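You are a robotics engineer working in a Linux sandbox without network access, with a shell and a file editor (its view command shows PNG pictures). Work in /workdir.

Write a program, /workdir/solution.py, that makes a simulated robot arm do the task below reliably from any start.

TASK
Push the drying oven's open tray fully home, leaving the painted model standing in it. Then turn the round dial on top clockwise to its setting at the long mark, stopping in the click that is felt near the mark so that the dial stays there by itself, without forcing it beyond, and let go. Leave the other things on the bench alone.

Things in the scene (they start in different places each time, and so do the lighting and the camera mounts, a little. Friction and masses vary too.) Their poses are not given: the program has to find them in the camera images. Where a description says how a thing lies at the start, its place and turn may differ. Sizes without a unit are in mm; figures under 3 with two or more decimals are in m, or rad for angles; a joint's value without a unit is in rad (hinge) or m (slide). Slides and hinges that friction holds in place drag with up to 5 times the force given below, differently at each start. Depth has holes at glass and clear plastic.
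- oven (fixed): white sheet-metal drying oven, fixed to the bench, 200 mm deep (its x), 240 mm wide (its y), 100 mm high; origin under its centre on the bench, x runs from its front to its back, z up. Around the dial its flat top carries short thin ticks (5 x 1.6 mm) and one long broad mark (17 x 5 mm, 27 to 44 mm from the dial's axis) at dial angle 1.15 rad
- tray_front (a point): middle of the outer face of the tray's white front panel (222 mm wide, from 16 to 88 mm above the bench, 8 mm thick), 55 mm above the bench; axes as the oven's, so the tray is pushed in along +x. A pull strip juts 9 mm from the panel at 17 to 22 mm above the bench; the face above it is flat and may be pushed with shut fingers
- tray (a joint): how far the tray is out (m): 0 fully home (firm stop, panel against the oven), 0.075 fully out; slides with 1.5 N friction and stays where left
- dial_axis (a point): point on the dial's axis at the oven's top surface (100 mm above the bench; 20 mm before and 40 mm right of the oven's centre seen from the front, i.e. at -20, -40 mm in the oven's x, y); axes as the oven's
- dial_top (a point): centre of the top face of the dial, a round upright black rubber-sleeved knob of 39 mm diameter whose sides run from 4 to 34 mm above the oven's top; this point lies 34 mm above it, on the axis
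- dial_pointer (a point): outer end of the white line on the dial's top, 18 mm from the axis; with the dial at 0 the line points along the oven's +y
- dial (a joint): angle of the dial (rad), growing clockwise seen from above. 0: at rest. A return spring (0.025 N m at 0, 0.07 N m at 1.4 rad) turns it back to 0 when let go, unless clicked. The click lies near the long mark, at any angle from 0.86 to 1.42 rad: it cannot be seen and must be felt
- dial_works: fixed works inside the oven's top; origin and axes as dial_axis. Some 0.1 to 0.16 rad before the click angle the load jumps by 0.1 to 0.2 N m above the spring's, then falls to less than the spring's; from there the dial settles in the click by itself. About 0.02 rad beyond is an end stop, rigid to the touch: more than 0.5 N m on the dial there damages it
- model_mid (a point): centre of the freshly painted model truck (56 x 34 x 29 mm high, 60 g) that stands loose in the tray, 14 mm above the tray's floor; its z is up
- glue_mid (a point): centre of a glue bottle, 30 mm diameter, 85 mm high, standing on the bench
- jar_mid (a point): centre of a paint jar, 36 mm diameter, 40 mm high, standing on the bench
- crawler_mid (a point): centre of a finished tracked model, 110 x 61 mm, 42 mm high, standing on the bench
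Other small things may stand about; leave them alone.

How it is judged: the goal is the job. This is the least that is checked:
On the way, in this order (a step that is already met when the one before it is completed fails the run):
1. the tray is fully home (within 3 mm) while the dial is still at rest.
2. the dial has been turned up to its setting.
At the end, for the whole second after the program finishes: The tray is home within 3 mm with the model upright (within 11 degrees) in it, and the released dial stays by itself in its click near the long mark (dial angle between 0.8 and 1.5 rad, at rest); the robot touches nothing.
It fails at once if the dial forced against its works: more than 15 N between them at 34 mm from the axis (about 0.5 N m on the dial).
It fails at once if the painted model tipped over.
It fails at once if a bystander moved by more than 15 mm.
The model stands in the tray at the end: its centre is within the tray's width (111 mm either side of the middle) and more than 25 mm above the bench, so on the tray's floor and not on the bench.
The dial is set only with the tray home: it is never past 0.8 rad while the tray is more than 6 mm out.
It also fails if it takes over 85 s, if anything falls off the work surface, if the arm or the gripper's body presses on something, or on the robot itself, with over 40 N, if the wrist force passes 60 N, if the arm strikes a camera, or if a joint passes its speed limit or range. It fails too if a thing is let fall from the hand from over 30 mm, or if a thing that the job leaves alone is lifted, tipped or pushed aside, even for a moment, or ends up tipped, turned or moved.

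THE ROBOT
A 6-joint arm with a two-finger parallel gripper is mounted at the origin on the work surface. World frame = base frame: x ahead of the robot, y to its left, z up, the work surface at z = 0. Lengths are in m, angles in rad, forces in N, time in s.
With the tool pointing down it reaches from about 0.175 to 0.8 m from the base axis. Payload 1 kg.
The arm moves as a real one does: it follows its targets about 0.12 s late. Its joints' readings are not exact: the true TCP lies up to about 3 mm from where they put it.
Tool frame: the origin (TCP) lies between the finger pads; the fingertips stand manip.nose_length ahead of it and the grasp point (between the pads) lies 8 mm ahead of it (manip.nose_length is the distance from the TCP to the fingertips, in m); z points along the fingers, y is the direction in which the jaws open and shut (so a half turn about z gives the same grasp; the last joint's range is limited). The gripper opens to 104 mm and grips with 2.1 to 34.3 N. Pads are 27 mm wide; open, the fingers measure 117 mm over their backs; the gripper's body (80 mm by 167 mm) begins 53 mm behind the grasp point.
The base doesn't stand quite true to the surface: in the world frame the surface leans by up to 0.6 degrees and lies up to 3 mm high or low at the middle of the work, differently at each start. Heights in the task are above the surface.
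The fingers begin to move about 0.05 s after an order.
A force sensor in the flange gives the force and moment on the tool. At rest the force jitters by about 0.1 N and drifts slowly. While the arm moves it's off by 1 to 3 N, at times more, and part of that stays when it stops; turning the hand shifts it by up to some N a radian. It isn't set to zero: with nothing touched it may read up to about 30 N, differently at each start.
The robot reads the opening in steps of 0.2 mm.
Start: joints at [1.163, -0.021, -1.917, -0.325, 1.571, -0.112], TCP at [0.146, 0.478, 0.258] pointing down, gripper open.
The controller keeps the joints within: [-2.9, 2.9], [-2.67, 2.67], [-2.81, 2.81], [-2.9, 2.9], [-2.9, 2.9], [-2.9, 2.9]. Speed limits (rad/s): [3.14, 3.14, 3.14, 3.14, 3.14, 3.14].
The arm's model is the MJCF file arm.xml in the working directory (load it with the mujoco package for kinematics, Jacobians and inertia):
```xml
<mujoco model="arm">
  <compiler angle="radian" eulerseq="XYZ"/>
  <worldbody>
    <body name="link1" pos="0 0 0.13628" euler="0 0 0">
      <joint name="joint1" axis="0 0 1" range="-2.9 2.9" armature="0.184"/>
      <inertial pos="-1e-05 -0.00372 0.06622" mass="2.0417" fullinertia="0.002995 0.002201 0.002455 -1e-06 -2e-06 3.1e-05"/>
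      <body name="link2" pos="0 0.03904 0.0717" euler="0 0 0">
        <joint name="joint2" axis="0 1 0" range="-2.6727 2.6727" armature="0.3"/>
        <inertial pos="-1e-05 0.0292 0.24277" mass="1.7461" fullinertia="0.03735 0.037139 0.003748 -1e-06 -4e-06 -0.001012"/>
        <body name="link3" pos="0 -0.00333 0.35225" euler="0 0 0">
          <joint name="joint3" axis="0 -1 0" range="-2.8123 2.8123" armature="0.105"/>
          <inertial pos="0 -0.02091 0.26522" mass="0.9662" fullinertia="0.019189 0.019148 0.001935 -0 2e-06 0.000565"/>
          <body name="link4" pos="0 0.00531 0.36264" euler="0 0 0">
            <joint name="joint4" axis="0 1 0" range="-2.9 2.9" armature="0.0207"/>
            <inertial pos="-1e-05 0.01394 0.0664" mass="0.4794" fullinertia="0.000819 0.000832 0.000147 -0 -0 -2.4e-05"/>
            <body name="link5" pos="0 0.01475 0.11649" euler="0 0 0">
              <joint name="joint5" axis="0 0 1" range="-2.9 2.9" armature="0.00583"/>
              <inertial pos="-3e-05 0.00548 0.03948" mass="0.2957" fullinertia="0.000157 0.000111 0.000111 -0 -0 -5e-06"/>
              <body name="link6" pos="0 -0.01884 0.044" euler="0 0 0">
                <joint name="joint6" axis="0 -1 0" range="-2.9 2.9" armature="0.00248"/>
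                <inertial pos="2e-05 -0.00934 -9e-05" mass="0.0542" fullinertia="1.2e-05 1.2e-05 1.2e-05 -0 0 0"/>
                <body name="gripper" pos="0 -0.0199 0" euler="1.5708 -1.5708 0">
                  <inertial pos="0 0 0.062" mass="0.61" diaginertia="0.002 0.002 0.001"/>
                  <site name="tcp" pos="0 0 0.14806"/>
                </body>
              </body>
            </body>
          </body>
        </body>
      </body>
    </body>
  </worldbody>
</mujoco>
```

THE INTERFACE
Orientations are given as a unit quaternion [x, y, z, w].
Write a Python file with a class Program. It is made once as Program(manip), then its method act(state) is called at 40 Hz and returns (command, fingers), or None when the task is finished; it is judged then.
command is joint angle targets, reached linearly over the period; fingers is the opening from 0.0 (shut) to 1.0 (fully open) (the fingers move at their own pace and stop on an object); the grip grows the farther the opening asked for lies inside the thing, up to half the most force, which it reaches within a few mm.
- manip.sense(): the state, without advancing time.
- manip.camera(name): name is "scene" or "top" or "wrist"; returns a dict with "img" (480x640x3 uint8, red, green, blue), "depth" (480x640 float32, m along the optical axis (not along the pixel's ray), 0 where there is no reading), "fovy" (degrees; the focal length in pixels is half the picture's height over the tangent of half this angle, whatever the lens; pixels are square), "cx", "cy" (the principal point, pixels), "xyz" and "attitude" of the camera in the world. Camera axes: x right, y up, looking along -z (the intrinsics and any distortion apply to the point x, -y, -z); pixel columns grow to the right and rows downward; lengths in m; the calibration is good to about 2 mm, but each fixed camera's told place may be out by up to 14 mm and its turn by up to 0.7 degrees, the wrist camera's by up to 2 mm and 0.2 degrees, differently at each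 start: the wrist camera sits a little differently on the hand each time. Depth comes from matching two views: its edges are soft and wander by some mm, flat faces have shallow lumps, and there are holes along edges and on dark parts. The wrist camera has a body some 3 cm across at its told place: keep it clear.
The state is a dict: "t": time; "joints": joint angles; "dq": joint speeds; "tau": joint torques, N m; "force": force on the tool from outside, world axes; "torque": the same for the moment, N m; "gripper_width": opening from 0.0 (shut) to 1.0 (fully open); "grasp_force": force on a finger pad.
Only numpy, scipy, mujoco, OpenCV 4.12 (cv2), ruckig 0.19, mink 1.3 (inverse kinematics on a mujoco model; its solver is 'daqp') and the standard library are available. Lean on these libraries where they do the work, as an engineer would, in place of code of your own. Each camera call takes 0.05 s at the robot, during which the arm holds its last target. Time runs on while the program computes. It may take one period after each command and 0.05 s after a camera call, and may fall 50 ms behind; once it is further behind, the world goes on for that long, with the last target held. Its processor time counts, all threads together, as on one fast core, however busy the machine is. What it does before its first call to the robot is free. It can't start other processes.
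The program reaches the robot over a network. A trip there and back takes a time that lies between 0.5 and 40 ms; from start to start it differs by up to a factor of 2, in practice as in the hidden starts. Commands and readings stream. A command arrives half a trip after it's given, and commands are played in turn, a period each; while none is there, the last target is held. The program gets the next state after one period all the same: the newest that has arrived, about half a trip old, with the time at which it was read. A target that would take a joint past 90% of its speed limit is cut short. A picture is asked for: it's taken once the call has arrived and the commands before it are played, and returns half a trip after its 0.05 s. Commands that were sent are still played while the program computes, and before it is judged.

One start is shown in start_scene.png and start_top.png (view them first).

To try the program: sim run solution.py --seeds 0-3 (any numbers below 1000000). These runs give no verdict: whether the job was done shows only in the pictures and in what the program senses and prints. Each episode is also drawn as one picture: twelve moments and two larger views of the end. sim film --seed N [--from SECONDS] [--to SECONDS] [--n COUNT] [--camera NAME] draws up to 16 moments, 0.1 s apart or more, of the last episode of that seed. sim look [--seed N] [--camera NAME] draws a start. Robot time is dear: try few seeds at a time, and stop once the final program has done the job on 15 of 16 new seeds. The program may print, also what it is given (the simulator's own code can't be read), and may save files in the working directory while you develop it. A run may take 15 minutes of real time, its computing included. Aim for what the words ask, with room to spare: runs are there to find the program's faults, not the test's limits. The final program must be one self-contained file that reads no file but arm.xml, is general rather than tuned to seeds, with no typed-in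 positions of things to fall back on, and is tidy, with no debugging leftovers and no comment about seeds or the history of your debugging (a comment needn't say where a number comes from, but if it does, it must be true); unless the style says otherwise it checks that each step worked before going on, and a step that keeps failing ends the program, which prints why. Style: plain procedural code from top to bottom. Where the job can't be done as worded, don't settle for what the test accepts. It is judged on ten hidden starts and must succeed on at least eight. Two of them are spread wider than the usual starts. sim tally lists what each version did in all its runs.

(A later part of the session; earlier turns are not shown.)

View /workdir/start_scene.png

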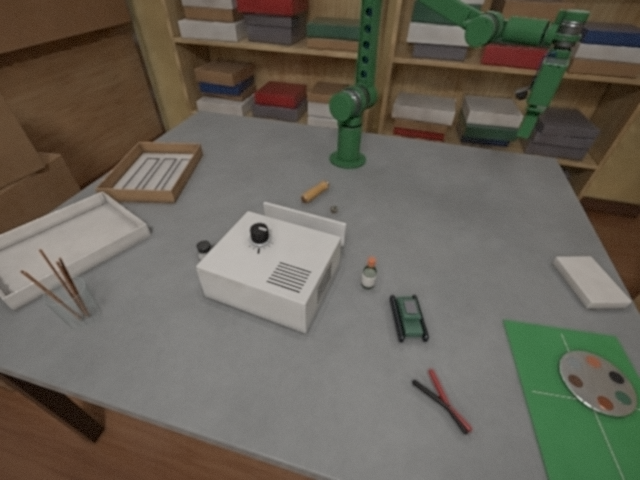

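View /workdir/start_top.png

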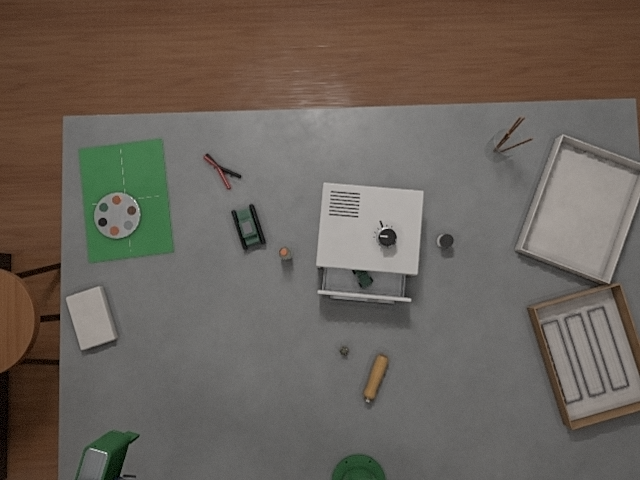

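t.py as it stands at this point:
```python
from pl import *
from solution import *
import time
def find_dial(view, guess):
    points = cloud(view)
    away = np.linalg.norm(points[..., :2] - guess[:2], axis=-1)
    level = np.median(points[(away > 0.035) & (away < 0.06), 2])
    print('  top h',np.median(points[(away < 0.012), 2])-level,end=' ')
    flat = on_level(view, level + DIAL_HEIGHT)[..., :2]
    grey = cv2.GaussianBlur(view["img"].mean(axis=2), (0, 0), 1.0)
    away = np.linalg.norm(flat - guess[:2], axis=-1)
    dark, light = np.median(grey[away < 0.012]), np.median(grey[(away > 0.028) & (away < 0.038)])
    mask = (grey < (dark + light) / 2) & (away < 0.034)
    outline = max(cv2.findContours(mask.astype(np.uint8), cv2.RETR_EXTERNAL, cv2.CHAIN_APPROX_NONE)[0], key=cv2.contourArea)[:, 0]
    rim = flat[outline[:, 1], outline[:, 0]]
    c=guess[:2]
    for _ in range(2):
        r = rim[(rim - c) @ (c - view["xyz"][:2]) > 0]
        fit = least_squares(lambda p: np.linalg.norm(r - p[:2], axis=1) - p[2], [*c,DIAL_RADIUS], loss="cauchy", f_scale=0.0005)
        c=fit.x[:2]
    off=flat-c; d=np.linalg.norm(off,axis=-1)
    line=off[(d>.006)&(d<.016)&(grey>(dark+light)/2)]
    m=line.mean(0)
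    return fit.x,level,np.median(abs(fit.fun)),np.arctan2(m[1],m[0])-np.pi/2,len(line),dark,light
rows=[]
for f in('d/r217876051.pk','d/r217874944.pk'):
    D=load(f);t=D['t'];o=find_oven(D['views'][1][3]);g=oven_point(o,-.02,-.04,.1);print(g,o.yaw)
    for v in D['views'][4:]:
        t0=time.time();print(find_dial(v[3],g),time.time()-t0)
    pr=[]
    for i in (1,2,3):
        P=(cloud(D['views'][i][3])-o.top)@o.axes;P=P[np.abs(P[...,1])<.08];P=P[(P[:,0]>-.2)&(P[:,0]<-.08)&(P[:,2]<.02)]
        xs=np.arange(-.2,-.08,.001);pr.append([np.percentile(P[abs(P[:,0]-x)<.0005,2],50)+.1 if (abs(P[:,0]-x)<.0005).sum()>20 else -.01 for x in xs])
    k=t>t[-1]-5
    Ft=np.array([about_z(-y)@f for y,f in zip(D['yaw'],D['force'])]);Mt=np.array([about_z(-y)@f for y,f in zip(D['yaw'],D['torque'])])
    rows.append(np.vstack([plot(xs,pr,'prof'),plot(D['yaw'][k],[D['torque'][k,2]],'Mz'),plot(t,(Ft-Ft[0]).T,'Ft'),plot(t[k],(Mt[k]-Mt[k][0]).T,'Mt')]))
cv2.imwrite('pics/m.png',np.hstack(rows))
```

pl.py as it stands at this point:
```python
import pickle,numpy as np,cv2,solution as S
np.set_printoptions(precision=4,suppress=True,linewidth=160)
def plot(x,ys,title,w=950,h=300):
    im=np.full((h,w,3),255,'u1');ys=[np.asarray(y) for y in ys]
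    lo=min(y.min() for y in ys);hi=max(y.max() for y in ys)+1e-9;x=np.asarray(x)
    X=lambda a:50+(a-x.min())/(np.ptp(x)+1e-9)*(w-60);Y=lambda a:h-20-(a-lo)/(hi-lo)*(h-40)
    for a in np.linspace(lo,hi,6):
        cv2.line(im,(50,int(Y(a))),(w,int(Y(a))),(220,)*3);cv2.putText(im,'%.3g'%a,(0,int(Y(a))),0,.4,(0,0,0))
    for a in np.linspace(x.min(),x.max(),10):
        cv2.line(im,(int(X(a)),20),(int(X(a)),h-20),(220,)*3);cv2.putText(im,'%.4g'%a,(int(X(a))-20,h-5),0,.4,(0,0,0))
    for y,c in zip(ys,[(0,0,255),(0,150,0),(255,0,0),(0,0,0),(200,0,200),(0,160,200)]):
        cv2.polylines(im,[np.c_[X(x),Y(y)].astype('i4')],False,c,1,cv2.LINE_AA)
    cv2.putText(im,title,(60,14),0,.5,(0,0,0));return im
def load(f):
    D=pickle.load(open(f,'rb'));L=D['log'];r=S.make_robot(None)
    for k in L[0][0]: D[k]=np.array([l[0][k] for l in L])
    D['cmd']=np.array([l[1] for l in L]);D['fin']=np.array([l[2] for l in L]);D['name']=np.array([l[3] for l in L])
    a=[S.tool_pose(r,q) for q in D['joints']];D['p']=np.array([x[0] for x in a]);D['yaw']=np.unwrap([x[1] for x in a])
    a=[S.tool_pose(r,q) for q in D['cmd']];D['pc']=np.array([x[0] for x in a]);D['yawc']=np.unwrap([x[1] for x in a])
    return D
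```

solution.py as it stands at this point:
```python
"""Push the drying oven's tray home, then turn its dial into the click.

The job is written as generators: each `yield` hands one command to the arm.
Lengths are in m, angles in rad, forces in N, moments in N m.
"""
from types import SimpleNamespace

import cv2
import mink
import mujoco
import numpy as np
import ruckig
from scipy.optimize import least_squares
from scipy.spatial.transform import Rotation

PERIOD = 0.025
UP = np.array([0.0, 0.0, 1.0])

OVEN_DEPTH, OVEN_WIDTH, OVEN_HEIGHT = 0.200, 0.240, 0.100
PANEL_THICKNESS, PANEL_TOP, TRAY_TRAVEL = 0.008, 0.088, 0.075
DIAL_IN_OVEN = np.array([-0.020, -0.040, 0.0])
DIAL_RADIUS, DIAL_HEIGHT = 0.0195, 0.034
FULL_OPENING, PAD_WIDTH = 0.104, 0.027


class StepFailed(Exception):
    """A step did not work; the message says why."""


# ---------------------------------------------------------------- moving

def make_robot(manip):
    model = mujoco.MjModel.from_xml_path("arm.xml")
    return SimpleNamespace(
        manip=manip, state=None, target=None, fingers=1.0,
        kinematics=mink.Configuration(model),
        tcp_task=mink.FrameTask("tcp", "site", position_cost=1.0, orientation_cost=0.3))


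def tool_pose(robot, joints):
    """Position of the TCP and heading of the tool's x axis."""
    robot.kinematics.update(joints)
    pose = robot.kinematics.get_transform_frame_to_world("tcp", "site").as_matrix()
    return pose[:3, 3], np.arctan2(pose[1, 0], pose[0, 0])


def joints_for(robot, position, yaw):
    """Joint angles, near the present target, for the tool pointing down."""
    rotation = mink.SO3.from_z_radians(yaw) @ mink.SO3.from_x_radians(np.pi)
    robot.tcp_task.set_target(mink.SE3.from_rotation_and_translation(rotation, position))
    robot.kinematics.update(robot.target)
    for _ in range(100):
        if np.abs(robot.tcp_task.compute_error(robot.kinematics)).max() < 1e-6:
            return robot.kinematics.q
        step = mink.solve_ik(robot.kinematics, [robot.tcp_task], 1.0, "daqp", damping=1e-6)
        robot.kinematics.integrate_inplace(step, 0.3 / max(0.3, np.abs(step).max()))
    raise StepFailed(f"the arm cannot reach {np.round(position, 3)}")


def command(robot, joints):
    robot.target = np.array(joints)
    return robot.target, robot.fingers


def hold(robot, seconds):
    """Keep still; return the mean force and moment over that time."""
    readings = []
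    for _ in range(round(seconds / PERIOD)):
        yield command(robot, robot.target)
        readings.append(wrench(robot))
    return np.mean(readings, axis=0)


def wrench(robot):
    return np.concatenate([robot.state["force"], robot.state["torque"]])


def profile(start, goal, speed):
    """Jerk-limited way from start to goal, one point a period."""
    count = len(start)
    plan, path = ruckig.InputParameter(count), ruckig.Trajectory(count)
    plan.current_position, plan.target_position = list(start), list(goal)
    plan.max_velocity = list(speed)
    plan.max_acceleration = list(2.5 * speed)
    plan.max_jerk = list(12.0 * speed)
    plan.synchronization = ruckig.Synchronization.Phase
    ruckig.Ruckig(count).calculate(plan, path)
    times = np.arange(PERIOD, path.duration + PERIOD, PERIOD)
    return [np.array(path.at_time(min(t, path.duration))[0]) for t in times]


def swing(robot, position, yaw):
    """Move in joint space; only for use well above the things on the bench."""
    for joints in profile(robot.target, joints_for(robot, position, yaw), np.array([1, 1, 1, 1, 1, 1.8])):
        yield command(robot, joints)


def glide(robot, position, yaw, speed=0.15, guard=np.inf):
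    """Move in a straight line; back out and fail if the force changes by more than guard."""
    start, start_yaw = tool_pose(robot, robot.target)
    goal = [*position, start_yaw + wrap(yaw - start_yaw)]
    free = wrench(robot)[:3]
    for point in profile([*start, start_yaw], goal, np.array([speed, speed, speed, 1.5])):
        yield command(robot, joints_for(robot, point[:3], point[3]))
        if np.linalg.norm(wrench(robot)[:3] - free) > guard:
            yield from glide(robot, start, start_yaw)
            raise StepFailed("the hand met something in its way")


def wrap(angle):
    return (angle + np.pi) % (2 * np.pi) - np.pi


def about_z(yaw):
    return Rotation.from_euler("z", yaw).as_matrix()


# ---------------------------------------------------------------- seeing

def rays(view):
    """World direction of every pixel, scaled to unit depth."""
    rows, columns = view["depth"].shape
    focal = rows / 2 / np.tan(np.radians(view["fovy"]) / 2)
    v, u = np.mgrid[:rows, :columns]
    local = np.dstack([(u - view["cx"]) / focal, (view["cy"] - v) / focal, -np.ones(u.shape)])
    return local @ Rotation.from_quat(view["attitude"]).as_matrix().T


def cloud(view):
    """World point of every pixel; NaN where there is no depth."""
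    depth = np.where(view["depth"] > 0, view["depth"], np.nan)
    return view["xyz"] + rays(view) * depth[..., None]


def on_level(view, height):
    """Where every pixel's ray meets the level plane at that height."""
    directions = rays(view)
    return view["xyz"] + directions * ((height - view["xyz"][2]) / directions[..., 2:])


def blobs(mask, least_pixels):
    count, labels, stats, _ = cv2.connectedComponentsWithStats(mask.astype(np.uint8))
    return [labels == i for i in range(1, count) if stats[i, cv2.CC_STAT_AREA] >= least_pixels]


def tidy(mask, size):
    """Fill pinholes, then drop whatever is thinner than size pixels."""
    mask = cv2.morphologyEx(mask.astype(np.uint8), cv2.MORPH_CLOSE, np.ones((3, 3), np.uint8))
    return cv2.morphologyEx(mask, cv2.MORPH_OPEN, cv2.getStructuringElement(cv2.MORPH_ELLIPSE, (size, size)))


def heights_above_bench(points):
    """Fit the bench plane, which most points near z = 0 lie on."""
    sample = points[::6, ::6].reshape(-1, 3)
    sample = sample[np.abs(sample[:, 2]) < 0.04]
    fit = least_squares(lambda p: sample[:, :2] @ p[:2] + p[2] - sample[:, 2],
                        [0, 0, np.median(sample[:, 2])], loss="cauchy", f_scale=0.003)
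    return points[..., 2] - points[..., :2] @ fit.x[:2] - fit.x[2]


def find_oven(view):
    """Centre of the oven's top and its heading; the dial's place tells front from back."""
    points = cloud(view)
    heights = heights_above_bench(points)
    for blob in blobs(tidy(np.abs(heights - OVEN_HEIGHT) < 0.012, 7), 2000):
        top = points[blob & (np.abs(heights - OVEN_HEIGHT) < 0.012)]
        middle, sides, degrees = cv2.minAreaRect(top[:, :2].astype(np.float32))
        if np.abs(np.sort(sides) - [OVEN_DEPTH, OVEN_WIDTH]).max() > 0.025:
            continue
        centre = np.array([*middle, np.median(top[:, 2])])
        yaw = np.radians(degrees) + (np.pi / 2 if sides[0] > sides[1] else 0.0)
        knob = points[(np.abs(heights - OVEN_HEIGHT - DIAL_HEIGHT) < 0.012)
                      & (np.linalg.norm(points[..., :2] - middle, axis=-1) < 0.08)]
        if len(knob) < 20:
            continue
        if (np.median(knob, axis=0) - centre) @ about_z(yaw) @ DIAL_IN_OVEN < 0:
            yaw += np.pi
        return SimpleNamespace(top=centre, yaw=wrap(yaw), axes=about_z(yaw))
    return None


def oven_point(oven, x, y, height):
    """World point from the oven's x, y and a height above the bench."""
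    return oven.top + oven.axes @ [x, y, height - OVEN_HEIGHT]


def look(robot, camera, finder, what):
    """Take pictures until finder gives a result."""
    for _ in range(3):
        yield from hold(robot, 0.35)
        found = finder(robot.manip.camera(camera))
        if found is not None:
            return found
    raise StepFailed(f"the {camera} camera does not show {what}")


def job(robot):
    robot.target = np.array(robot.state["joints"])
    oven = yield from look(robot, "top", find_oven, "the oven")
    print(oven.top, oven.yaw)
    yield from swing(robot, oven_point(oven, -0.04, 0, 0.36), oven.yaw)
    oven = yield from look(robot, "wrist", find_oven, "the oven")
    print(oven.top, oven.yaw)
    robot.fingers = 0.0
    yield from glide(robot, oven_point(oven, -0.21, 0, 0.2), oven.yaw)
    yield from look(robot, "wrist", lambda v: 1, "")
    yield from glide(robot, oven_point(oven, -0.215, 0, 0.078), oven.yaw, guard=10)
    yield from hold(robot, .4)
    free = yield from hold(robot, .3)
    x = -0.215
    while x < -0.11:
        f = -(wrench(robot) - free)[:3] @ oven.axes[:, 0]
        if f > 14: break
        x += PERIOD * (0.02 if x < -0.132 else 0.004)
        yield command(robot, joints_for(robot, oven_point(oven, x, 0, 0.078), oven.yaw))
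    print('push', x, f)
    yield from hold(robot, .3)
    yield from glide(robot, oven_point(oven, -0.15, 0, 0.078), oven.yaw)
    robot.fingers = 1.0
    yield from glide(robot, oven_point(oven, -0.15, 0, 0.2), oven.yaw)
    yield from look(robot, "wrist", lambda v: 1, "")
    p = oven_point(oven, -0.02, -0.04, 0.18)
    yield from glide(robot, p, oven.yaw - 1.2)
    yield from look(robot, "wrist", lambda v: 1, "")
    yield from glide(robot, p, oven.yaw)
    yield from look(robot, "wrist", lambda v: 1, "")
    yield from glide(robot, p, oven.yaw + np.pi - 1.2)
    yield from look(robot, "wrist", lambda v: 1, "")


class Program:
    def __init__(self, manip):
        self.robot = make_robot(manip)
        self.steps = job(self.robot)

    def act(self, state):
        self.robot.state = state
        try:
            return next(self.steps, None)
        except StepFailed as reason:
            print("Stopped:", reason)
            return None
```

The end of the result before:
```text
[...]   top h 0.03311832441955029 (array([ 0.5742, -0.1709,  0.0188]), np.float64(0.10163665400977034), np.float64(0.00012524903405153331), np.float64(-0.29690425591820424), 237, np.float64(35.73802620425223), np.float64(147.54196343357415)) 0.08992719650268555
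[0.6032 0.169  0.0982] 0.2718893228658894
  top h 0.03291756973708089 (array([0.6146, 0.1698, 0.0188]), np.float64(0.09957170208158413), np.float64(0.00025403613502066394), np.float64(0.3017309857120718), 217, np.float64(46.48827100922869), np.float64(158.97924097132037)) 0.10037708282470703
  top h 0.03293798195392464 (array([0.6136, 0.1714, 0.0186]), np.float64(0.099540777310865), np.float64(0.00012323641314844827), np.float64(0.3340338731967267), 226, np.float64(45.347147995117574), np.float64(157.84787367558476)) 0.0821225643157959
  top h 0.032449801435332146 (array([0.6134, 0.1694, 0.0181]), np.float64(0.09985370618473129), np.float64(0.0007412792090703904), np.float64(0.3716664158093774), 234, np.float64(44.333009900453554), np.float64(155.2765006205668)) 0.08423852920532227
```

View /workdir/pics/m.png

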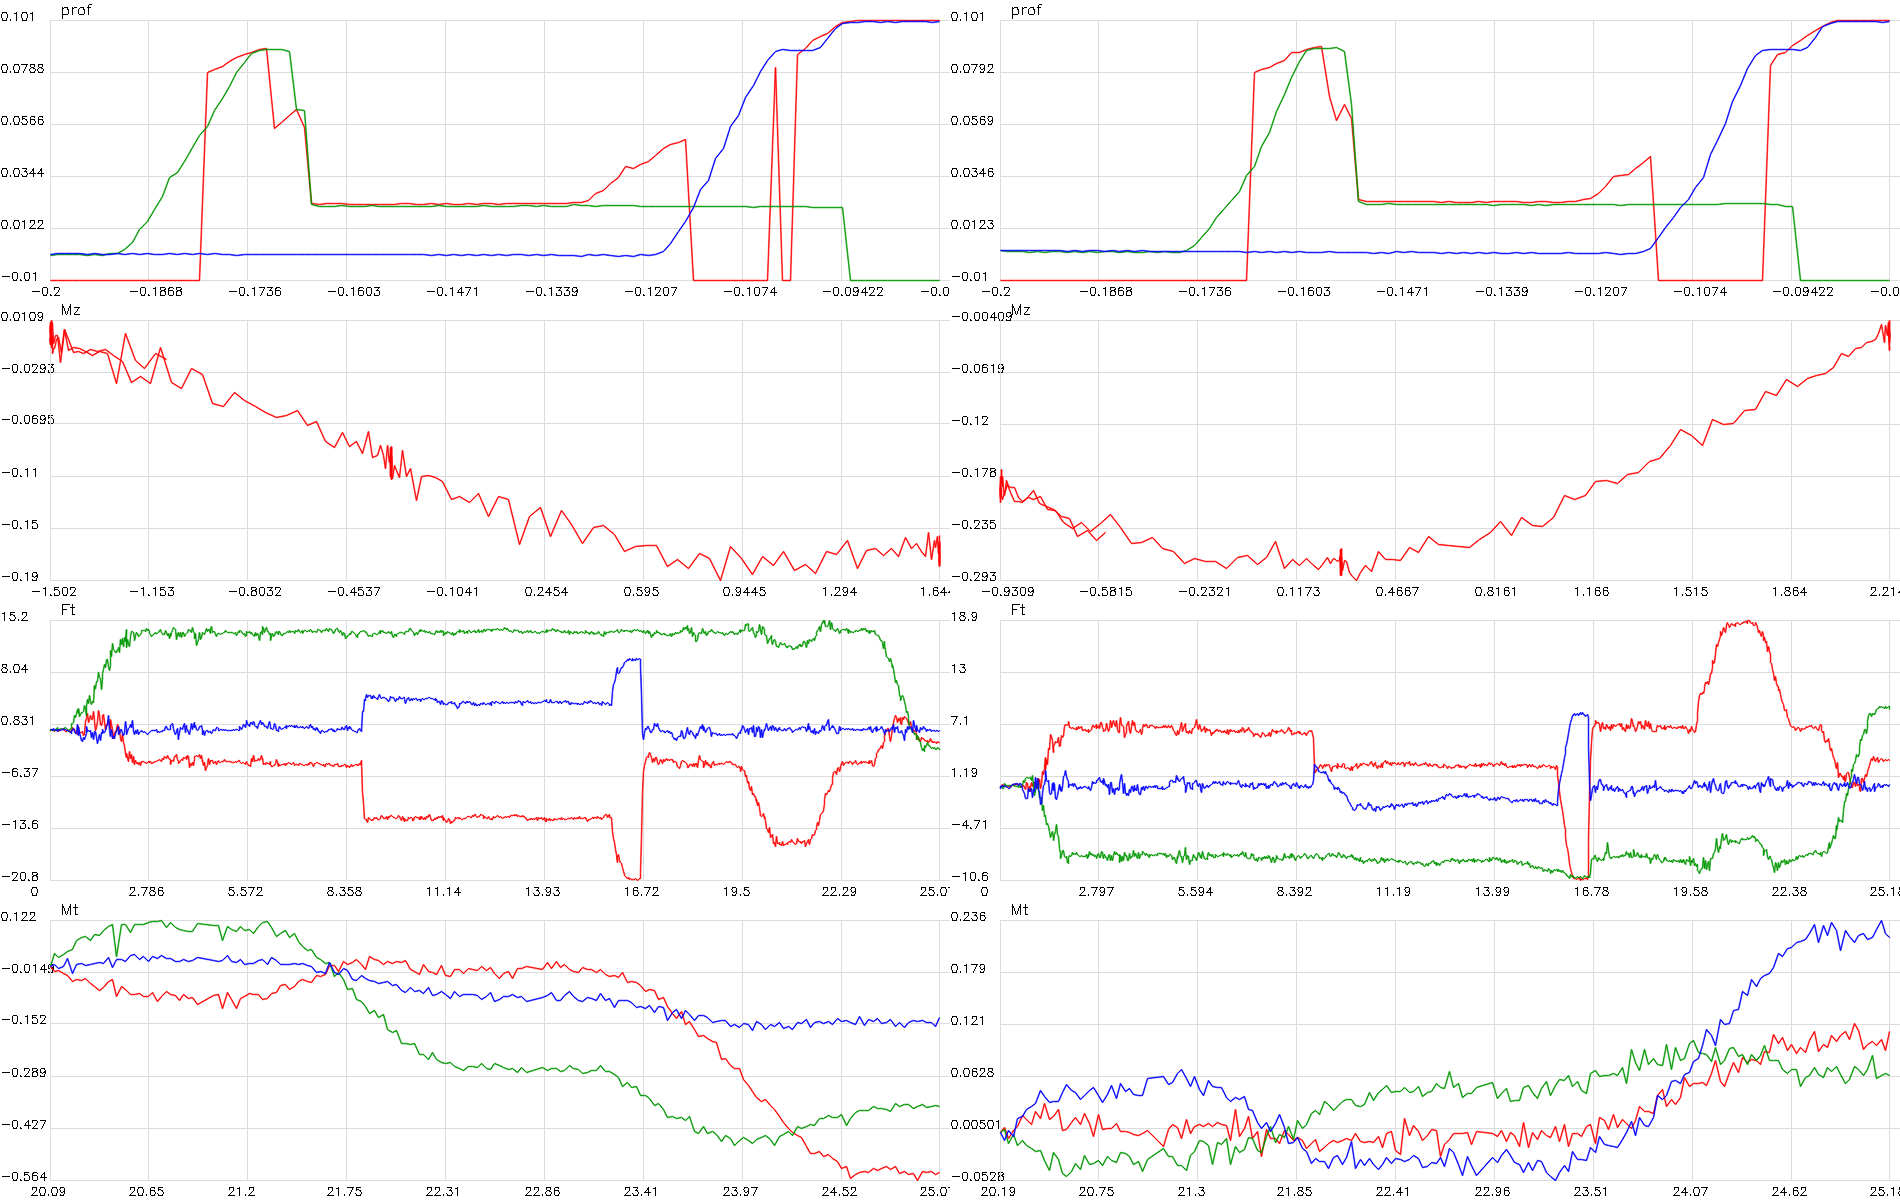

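```bash
cd /workdir; cat > solution.py <<'E'
"""Push the drying oven's tray home, then turn its dial into the click.

The job is written as generators: each `yield` hands one command to the arm.
Lengths are in m, angles in rad, forces in N, moments in N m.
"""
from types import SimpleNamespace

import cv2
import mink
import mujoco
import numpy as np
import ruckig
from scipy.optimize import least_squares
from scipy.spatial.transform import Rotation

PERIOD = 0.025
UP = np.array([0.0, 0.0, 1.0])
FULL_OPENING, PAD_WIDTH = 0.104, 0.027

OVEN_DEPTH, OVEN_WIDTH, OVEN_HEIGHT = 0.200, 0.240, 0.100
PANEL_THICKNESS, PANEL_TOP, TRAY_TRAVEL = 0.008, 0.088, 0.075
DIAL_IN_OVEN = np.array([-0.020, -0.040, 0.0])
DIAL_RADIUS, DIAL_HEIGHT = 0.0195, 0.034
SPRING_AT_REST, SPRING_RATE = 0.025, (0.07 - 0.025) / 1.4

HOVER_HEIGHT = 0.200        # TCP above the bench, clear of the dial
PUSH_HEIGHT = 0.060         # fingertips above the bench; the gripper's body clears the oven
STOP_FORCE = 7.0            # rise over the tray's drag that means its stop
MOST_PUSH = 20.0
GRIP_CLEARANCE = 0.011      # fingertips above the oven's top
CLICK_JUMP = 0.055          # about half the least jump in load before the click
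MOST_MOMENT = 0.35          # above the highest jump, well below the 0.5 that does damage


class StepFailed(Exception):
    """A step did not work; the message says why."""


def wrap(angle):
    return (angle + np.pi) % (2 * np.pi) - np.pi


def about_z(yaw):
    return Rotation.from_euler("z", yaw).as_matrix()


# ---------------------------------------------------------------- moving

def make_robot(manip):
    """The latest state and the latest targets; the tool always points down."""
    return SimpleNamespace(
        manip=manip, state=None, joints=None, position=None, yaw=None, fingers=1.0,
        kinematics=mink.Configuration(mujoco.MjModel.from_xml_path("arm.xml")),
        tcp_task=mink.FrameTask("tcp", "site", position_cost=1.0, orientation_cost=0.3))


def tool_pose(robot):
    """Measured position of the TCP and heading of the tool's x axis."""
    robot.kinematics.update(robot.state["joints"])
    pose = robot.kinematics.get_transform_frame_to_world("tcp", "site").as_matrix()
    return pose[:3, 3], np.arctan2(pose[1, 0], pose[0, 0])


def wrench(robot):
    return np.concatenate([robot.state["force"], robot.state["torque"]])


def aim(robot, position, yaw):
    """Make that pose the target and return the command for it."""
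    rotation = mink.SO3.from_z_radians(yaw) @ mink.SO3.from_x_radians(np.pi)
    robot.tcp_task.set_target(mink.SE3.from_rotation_and_translation(rotation, position))
    robot.kinematics.update(robot.joints)
    for _ in range(100):
        if np.abs(robot.tcp_task.compute_error(robot.kinematics)).max() < 1e-6:
            robot.joints, robot.position, robot.yaw = robot.kinematics.q, position, yaw
            return robot.joints, robot.fingers
        step = mink.solve_ik(robot.kinematics, [robot.tcp_task], 1.0, "daqp", damping=1e-6)
        robot.kinematics.integrate_inplace(step, 0.3 / max(0.3, np.abs(step).max()))
    raise StepFailed(f"the arm cannot reach {np.round(position, 3)}")


def hold(robot, seconds):
    """Keep still; return the mean force and moment over that time."""
    readings = []
    for _ in range(round(seconds / PERIOD)):
        yield robot.joints, robot.fingers
        readings.append(wrench(robot))
    return np.mean(readings, axis=0)


def profile(start, goal, speeds):
    """Jerk-limited way from start to goal, one point a period."""
    count = len(start)
    plan, path = ruckig.InputParameter(count), ruckig.Trajectory(count)
    plan.current_position, plan.target_position = list(start), list(goal)
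    plan.max_velocity = speeds
    plan.max_acceleration = [2.5 * speed for speed in speeds]
    plan.max_jerk = [12.0 * speed for speed in speeds]
    plan.synchronization = ruckig.Synchronization.Phase
    ruckig.Ruckig(count).calculate(plan, path)
    times = np.arange(PERIOD, path.duration + PERIOD, PERIOD)
    return [np.array(path.at_time(min(t, path.duration))[0]) for t in times]


def swing(robot, position, yaw):
    """Move in joint space; only for use well above the things on the bench."""
    start = robot.joints
    goal, _ = aim(robot, position, yaw)
    for joints in profile(start, goal, [1.0] * 6):
        yield joints, robot.fingers


def glide(robot, position, yaw, speed=0.15, guard=np.inf):
    """Move in a straight line; back out and fail if the force changes by more than guard."""
    start, start_yaw, free = robot.position, robot.yaw, wrench(robot)
    for point in profile([*start, start_yaw], [*position, yaw], [speed, speed, speed, 1.5]):
        yield aim(robot, point[:3], point[3])
        if np.linalg.norm((wrench(robot) - free)[:3]) > guard:
            yield from glide(robot, start, start_yaw)
            raise StepFailed("the hand met something in its way")


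# ---------------------------------------------------------------- seeing

def rays(view):
    """World direction of every pixel, scaled to unit depth."""
    rows, columns = view["depth"].shape
    focal = rows / 2 / np.tan(np.radians(view["fovy"]) / 2)
    v, u = np.mgrid[:rows, :columns]
    local = np.dstack([(u - view["cx"]) / focal, (view["cy"] - v) / focal, -np.ones(u.shape)])
    return local @ Rotation.from_quat(view["attitude"]).as_matrix().T


def cloud(view):
    """World point of every pixel; NaN where there is no depth."""
    depth = np.where(view["depth"] > 0, view["depth"], np.nan)
    return view["xyz"] + rays(view) * depth[..., None]


def on_level(view, z):
    """World x, y at which every pixel's ray meets the level plane at z."""
    directions = rays(view)
    return view["xyz"][:2] + directions[..., :2] * ((z - view["xyz"][2]) / directions[..., 2:])


def blobs(mask, thinnest, least_pixels):
    """Patches of the mask, largest first, with pinholes filled and thin parts cut off."""
    mask = cv2.morphologyEx(mask.astype(np.uint8), cv2.MORPH_CLOSE, np.ones((3, 3), np.uint8))
    disc = cv2.getStructuringElement(cv2.MORPH_ELLIPSE, (thinnest, thinnest))
    _, labels, stats, _ = cv2.connectedComponentsWithStats(cv2.morphologyEx(mask, cv2.MORPH_OPEN, disc))
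    areas = stats[1:, cv2.CC_STAT_AREA]
    return [labels == i + 1 for i in np.argsort(-areas) if areas[i] >= least_pixels]


def heights_above_bench(points):
    """Heights over the plane that most points near z = 0 lie on."""
    sample = points[::6, ::6].reshape(-1, 3)
    sample = sample[np.abs(sample[:, 2]) < 0.04]
    fit = least_squares(lambda p: sample[:, :2] @ p[:2] + p[2] - sample[:, 2],
                        [0, 0, np.median(sample[:, 2])], loss="cauchy", f_scale=0.003)
    return points[..., 2] - points[..., :2] @ fit.x[:2] - fit.x[2]


def find_oven(view):
    """Centre of the oven's top and its heading; the dial's place tells front from back."""
    points = cloud(view)
    over_top = heights_above_bench(points) - OVEN_HEIGHT
    level = np.abs(over_top) < 0.010
    for blob in blobs(level, 7, 2000):
        top = points[blob & level]
        middle, sides, degrees = cv2.minAreaRect(top[:, :2].astype(np.float32))
        knob = points[(np.abs(over_top - DIAL_HEIGHT) < 0.012)
                      & (np.linalg.norm(points[..., :2] - middle, axis=-1) < 0.08)]
        if np.abs(np.sort(sides) - [OVEN_DEPTH, OVEN_WIDTH]).max() > 0.025 or len(knob) < 20:
            continue
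        centre = np.array([*middle, np.median(top[:, 2])])
        yaw = np.radians(degrees) + (np.pi / 2 if sides[0] > sides[1] else 0.0)
        if (np.median(knob, axis=0) - centre) @ about_z(yaw) @ DIAL_IN_OVEN < 0:
            yaw += np.pi
        return SimpleNamespace(top=centre, yaw=wrap(yaw), axes=about_z(yaw))
    return None


def oven_point(oven, x, y, height):
    """World point from the oven's x, y and a height above the bench."""
    return oven.top + oven.axes @ [x, y, height - OVEN_HEIGHT]


def find_tray_gap(view, oven):
    """How far the tray is out, from the top edges of its panel and of the oven's front."""
    x, y, z = ((cloud(view) - oven.top) @ oven.axes).reshape(-1, 3).T
    front = (x > -0.20) & (x < -0.07) & (z < 0.01)
    gaps = []
    for middle in np.linspace(-0.04, 0.04, 17):
        strip = front & (np.abs(y - middle) < 0.001)
        along, height = x[strip], z[strip] + OVEN_HEIGHT
        on_oven = height > (OVEN_HEIGHT + PANEL_TOP) / 2
        if on_oven.any():
            gaps.append(along[on_oven].min() - along[height > PANEL_TOP - 0.004].min() - PANEL_THICKNESS)
    return np.median(gaps) if len(gaps) > 8 else None


def find_dial(view, oven):
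    """Where the dial's axis meets the oven's top, and the dial's angle."""
    guess = (oven.top + oven.axes @ DIAL_IN_OVEN)[:2]
    points = cloud(view)
    away = np.linalg.norm(points[..., :2] - guess, axis=-1)
    around = points[(away > 0.035) & (away < 0.06), 2]
    if len(around) < 500:
        return None
    top_z = np.median(around)

    # The knob is the dark patch on the white top.
    flat = on_level(view, top_z + DIAL_HEIGHT)
    away = np.linalg.norm(flat - guess, axis=-1)
    grey = cv2.GaussianBlur(view["img"].mean(axis=2), (0, 0), 1.0)
    dark = grey < (np.median(grey[away < 0.012]) + np.median(grey[(away > 0.028) & (away < 0.038)])) / 2
    patches = blobs(dark & (away < 0.036), 17, 3000)
    if not patches:
        return None
    outline = np.zeros(dark.shape, np.uint8)
    cv2.polylines(outline, [cv2.convexHull(cv2.findNonZero(patches[0].astype(np.uint8)))], True, 1)

    # The half of its outline that faces away from the camera is the rim of its top face.
    rim, middle = flat[outline > 0], flat[patches[0]].mean(axis=0)
    rim = rim[(rim - middle) @ (middle - view["xyz"][:2]) > 0.003 * np.linalg.norm(middle - view["xyz"][:2])]
    fit = least_squares(lambda centre: np.linalg.norm(rim - centre, axis=1) - DIAL_RADIUS,
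                        middle, loss="cauchy", f_scale=0.0007)

    # The pointer is the white line on that face.
    line = flat[~dark & (np.linalg.norm(flat - fit.x, axis=-1) < 0.016)] - fit.x
    if np.median(np.abs(fit.fun)) > 0.001 or len(line) < 50:
        return None
    direction = np.linalg.svd(line - line.mean(axis=0), full_matrices=False)[2][0]
    direction *= np.sign(direction @ line.mean(axis=0))
    angle = wrap(oven.yaw + np.pi / 2 - np.arctan2(direction[1], direction[0]))
    return SimpleNamespace(axis=np.array([*fit.x, top_z]), angle=angle)


def look(robot, camera, what, finder, *known):
    """Let the arm settle and take pictures until finder gives a result."""
    for _ in range(3):
        yield from hold(robot, 0.4)
        found = finder(robot.manip.camera(camera), *known)
        if found is not None:
            return found
    raise StepFailed(f"the {camera} camera does not show {what}")


# ---------------------------------------------------------------- the tray

def push_to_stop(robot, oven):
    """Push with shut fingers from in front of the open tray until its stop is felt."""
    height = PUSH_HEIGHT + robot.manip.nose_length
    home = -OVEN_DEPTH / 2 - PANEL_THICKNESS - PAD_WIDTH / 2
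    x = home - TRAY_TRAVEL - 0.015
    robot.fingers = 0.0
    yield from glide(robot, oven_point(oven, x, 0, HOVER_HEIGHT), oven.yaw)
    yield from glide(robot, oven_point(oven, x, 0, height), oven.yaw, speed=0.10, guard=10.0)
    yield from hold(robot, 0.3)
    free = yield from hold(robot, 0.2)

    pushes, limit = [0.0], MOST_PUSH
    while np.mean(pushes[-2:]) < limit and x < home + 0.020:
        x += PERIOD * np.interp(x, [home - 0.015, home - 0.005], [0.020, 0.005])
        yield aim(robot, oven_point(oven, x, 0, height), oven.yaw)
        pushes.append((free - wrench(robot))[:3] @ oven.axes[:, 0])
        if x < home - 0.005:
            drag = np.median(pushes[-20:])
        else:
            limit = min(MOST_PUSH, max(drag, 5.0) + STOP_FORCE)
    print("push", x - home, drag, pushes[-1])
    yield from hold(robot, 0.2)

    yield from glide(robot, oven_point(oven, x - 0.035, 0, height), oven.yaw, speed=0.10)
    yield from glide(robot, oven_point(oven, x - 0.035, 0, HOVER_HEIGHT), oven.yaw)
    robot.fingers = 1.0
    return pushes[-1] > limit - 1.0


def close_tray(robot, oven):
    for _ in range(2):
        stopped = yield from push_to_stop(robot, oven)
        gap = yield from look(robot, "wrist", "the tray's panel", find_tray_gap, oven)
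        print(f"Tray: stop {'felt' if stopped else 'not felt'}, seen {gap * 1000:.1f} mm out")
        if stopped and gap < 0.003:
            return
    raise StepFailed("the tray does not go home")


# ---------------------------------------------------------------- the dial

def harmonics(yaw):
    return np.array([1.0, np.cos(yaw), np.sin(yaw)])


def survey_dial(robot, oven, grip_yaw):
    """Find the dial's axis and how the idle force sensor's reading varies with the hand's yaw.

    Two views half a turn apart cancel the error in the camera's mount.
    """
    above = oven_point(oven, *DIAL_IN_OVEN[:2], HOVER_HEIGHT - 0.02)
    yield from glide(robot, above, grip_yaw - np.pi)
    first = yield from look(robot, "wrist", "the dial", find_dial, oven)
    terms, readings = [], []
    for order in glide(robot, above, grip_yaw):
        yield order
        terms.append(harmonics(tool_pose(robot)[1]))
        readings.append(wrench(robot))
    second = yield from look(robot, "wrist", "the dial", find_dial, oven)
    print("dial", first.axis, second.axis, above, first.angle, second.angle)
    if np.linalg.norm(first.axis - second.axis) > 0.012:
        raise StepFailed("the two views of the dial disagree")
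    return (first.axis + second.axis) / 2, np.linalg.lstsq(terms, readings, rcond=None)[0]


def outside_load(robot, idle):
    """Force and moment on the tool, less what the sensor reads when nothing is touched."""
    return wrench(robot) - harmonics(tool_pose(robot)[1]) @ idle


def turn_to_click(robot, idle):
    """Turn the gripped dial clockwise until the load has jumped and fallen again."""
    start = robot.yaw
    loads, jumped = [], False
    while start - robot.yaw < 1.55:
        speed = np.interp(start - robot.yaw, [0.5, 0.62], [0.35, 0.06])
        yield aim(robot, robot.position, robot.yaw - speed * PERIOD)
        turned = wrap(start - tool_pose(robot)[1])
        loads.append(outside_load(robot, idle)[5])
        load = np.mean(loads[-3:])
        excess = load - SPRING_AT_REST - SPRING_RATE * turned
        jumped |= turned > 0.6 and excess > CLICK_JUMP
        if load > MOST_MOMENT or (jumped and excess < 0.0):
            break
    print("turn", turned, load, max(loads), jumped)
    yield from hold(robot, 0.6)


def set_dial(robot, oven):
    grip_yaw = np.arctan2(oven.top[1], oven.top[0]) + 1.4
    axis, idle = yield from survey_dial(robot, oven, grip_yaw)
    grip = axis + UP * (GRIP_CLEARANCE + robot.manip.nose_length)
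    above = grip + UP * 0.05
    yield from glide(robot, above, grip_yaw)
    robot.fingers = (2 * DIAL_RADIUS + 0.024) / FULL_OPENING
    yield from glide(robot, grip, grip_yaw, speed=0.05, guard=10.0)
    yield from hold(robot, 0.5)
    idle[0] += (yield from hold(robot, 0.4)) - harmonics(grip_yaw) @ idle
    print("idle", idle.tolist())
    for opening in np.linspace(robot.fingers, (2 * DIAL_RADIUS - 0.010) / FULL_OPENING, 40):
        robot.fingers = opening
        yield from hold(robot, PERIOD)
    yield from hold(robot, 0.5)
    print("grip", robot.state["gripper_width"] * FULL_OPENING, robot.state["grasp_force"], outside_load(robot, idle))
    yield from turn_to_click(robot, idle)
    robot.fingers = 1.0
    yield from hold(robot, 0.8)
    yield from glide(robot, above, robot.yaw)
    dial = yield from look(robot, "wrist", "the dial", find_dial, oven)
    print("angle", dial.angle)


# ---------------------------------------------------------------- the job

def job(robot):
    robot.joints = np.array(robot.state["joints"])
    oven = yield from look(robot, "top", "the oven", find_oven)
    yield from swing(robot, oven_point(oven, 0.0, 0.0, 0.36), oven.yaw)
    oven = yield from look(robot, "wrist", "the oven", find_oven)
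    yield from close_tray(robot, oven)
    yield from set_dial(robot, oven)


class Program:
    def __init__(self, manip):
        self.robot = make_robot(manip)
        self.steps = job(self.robot)

    def act(self, state):
        self.robot.state = state
        try:
            return next(self.steps, None)
        except StepFailed as reason:
            print("Stopped:", reason)
            return None
E
sed -i 's/S.tool_pose(r,q)/fk(r,q)/g' pl.py; cat >> pl.py <<'E'
def fk(r,q):
    r.state={'joints':q};return S.tool_pose(r)
E
cat > t.py <<'E'
from pl import *
from solution import *
for f in('d/r217876051.pk','d/r217874944.pk'):
    D=load(f);o=find_oven(D['views'][1][3])
    print(find_tray_gap(D['views'][3][3],o),find_tray_gap(D['views'][1][3],o))
    for v in D['views'][4:]: print(find_dial(v[3],o))
r=make_robot(None);r.joints=D['joints'][0]
for x in (.6,.65,.7,.73,.76):
  try: print(x,aim(r,np.array([x,0,.36]),0))
  except Exception as e: print(e)
E
python t.py
```

```text
8.392949858470472e-05 0.07085948675588893
namespace(axis=array([ 0.5726, -0.1725,  0.1013]), angle=np.float64(-0.012241154199676973))
namespace(axis=array([ 0.5739, -0.1726,  0.1014]), angle=np.float64(-0.020540736506010404))
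namespace(axis=array([ 0.5741, -0.1702,  0.1016]), angle=np.float64(-0.010180494028469322))
0.000149130177817626 0.061996821647751825
namespace(axis=array([0.6152, 0.169 , 0.0996]), angle=np.float64(0.005511800162832259))
namespace(axis=array([0.6146, 0.1715, 0.0995]), angle=np.float64(0.006963391280333298))
namespace(axis=array([0.6116, 0.1708, 0.0998]), angle=np.float64(0.009321442634262045))
0.6 (array([-0.0931,  0.2126, -1.3734, -0.0152,  1.5708, -0.0931]), 1.0)
0.65 (array([-0.0859,  0.3615, -1.1835,  0.0258,  1.5708, -0.0859]), 1.0)
0.7 (array([-0.0798,  0.5239, -0.9535,  0.0934,  1.5708, -0.0798]), 1.0)
0.73 (array([-0.0765,  0.6351, -0.7828,  0.153 ,  1.5708, -0.0765]), 1.0)
0.76 (array([-0.0734,  0.7697, -0.5621,  0.239 ,  1.5708, -0.0735]), 1.0)
```

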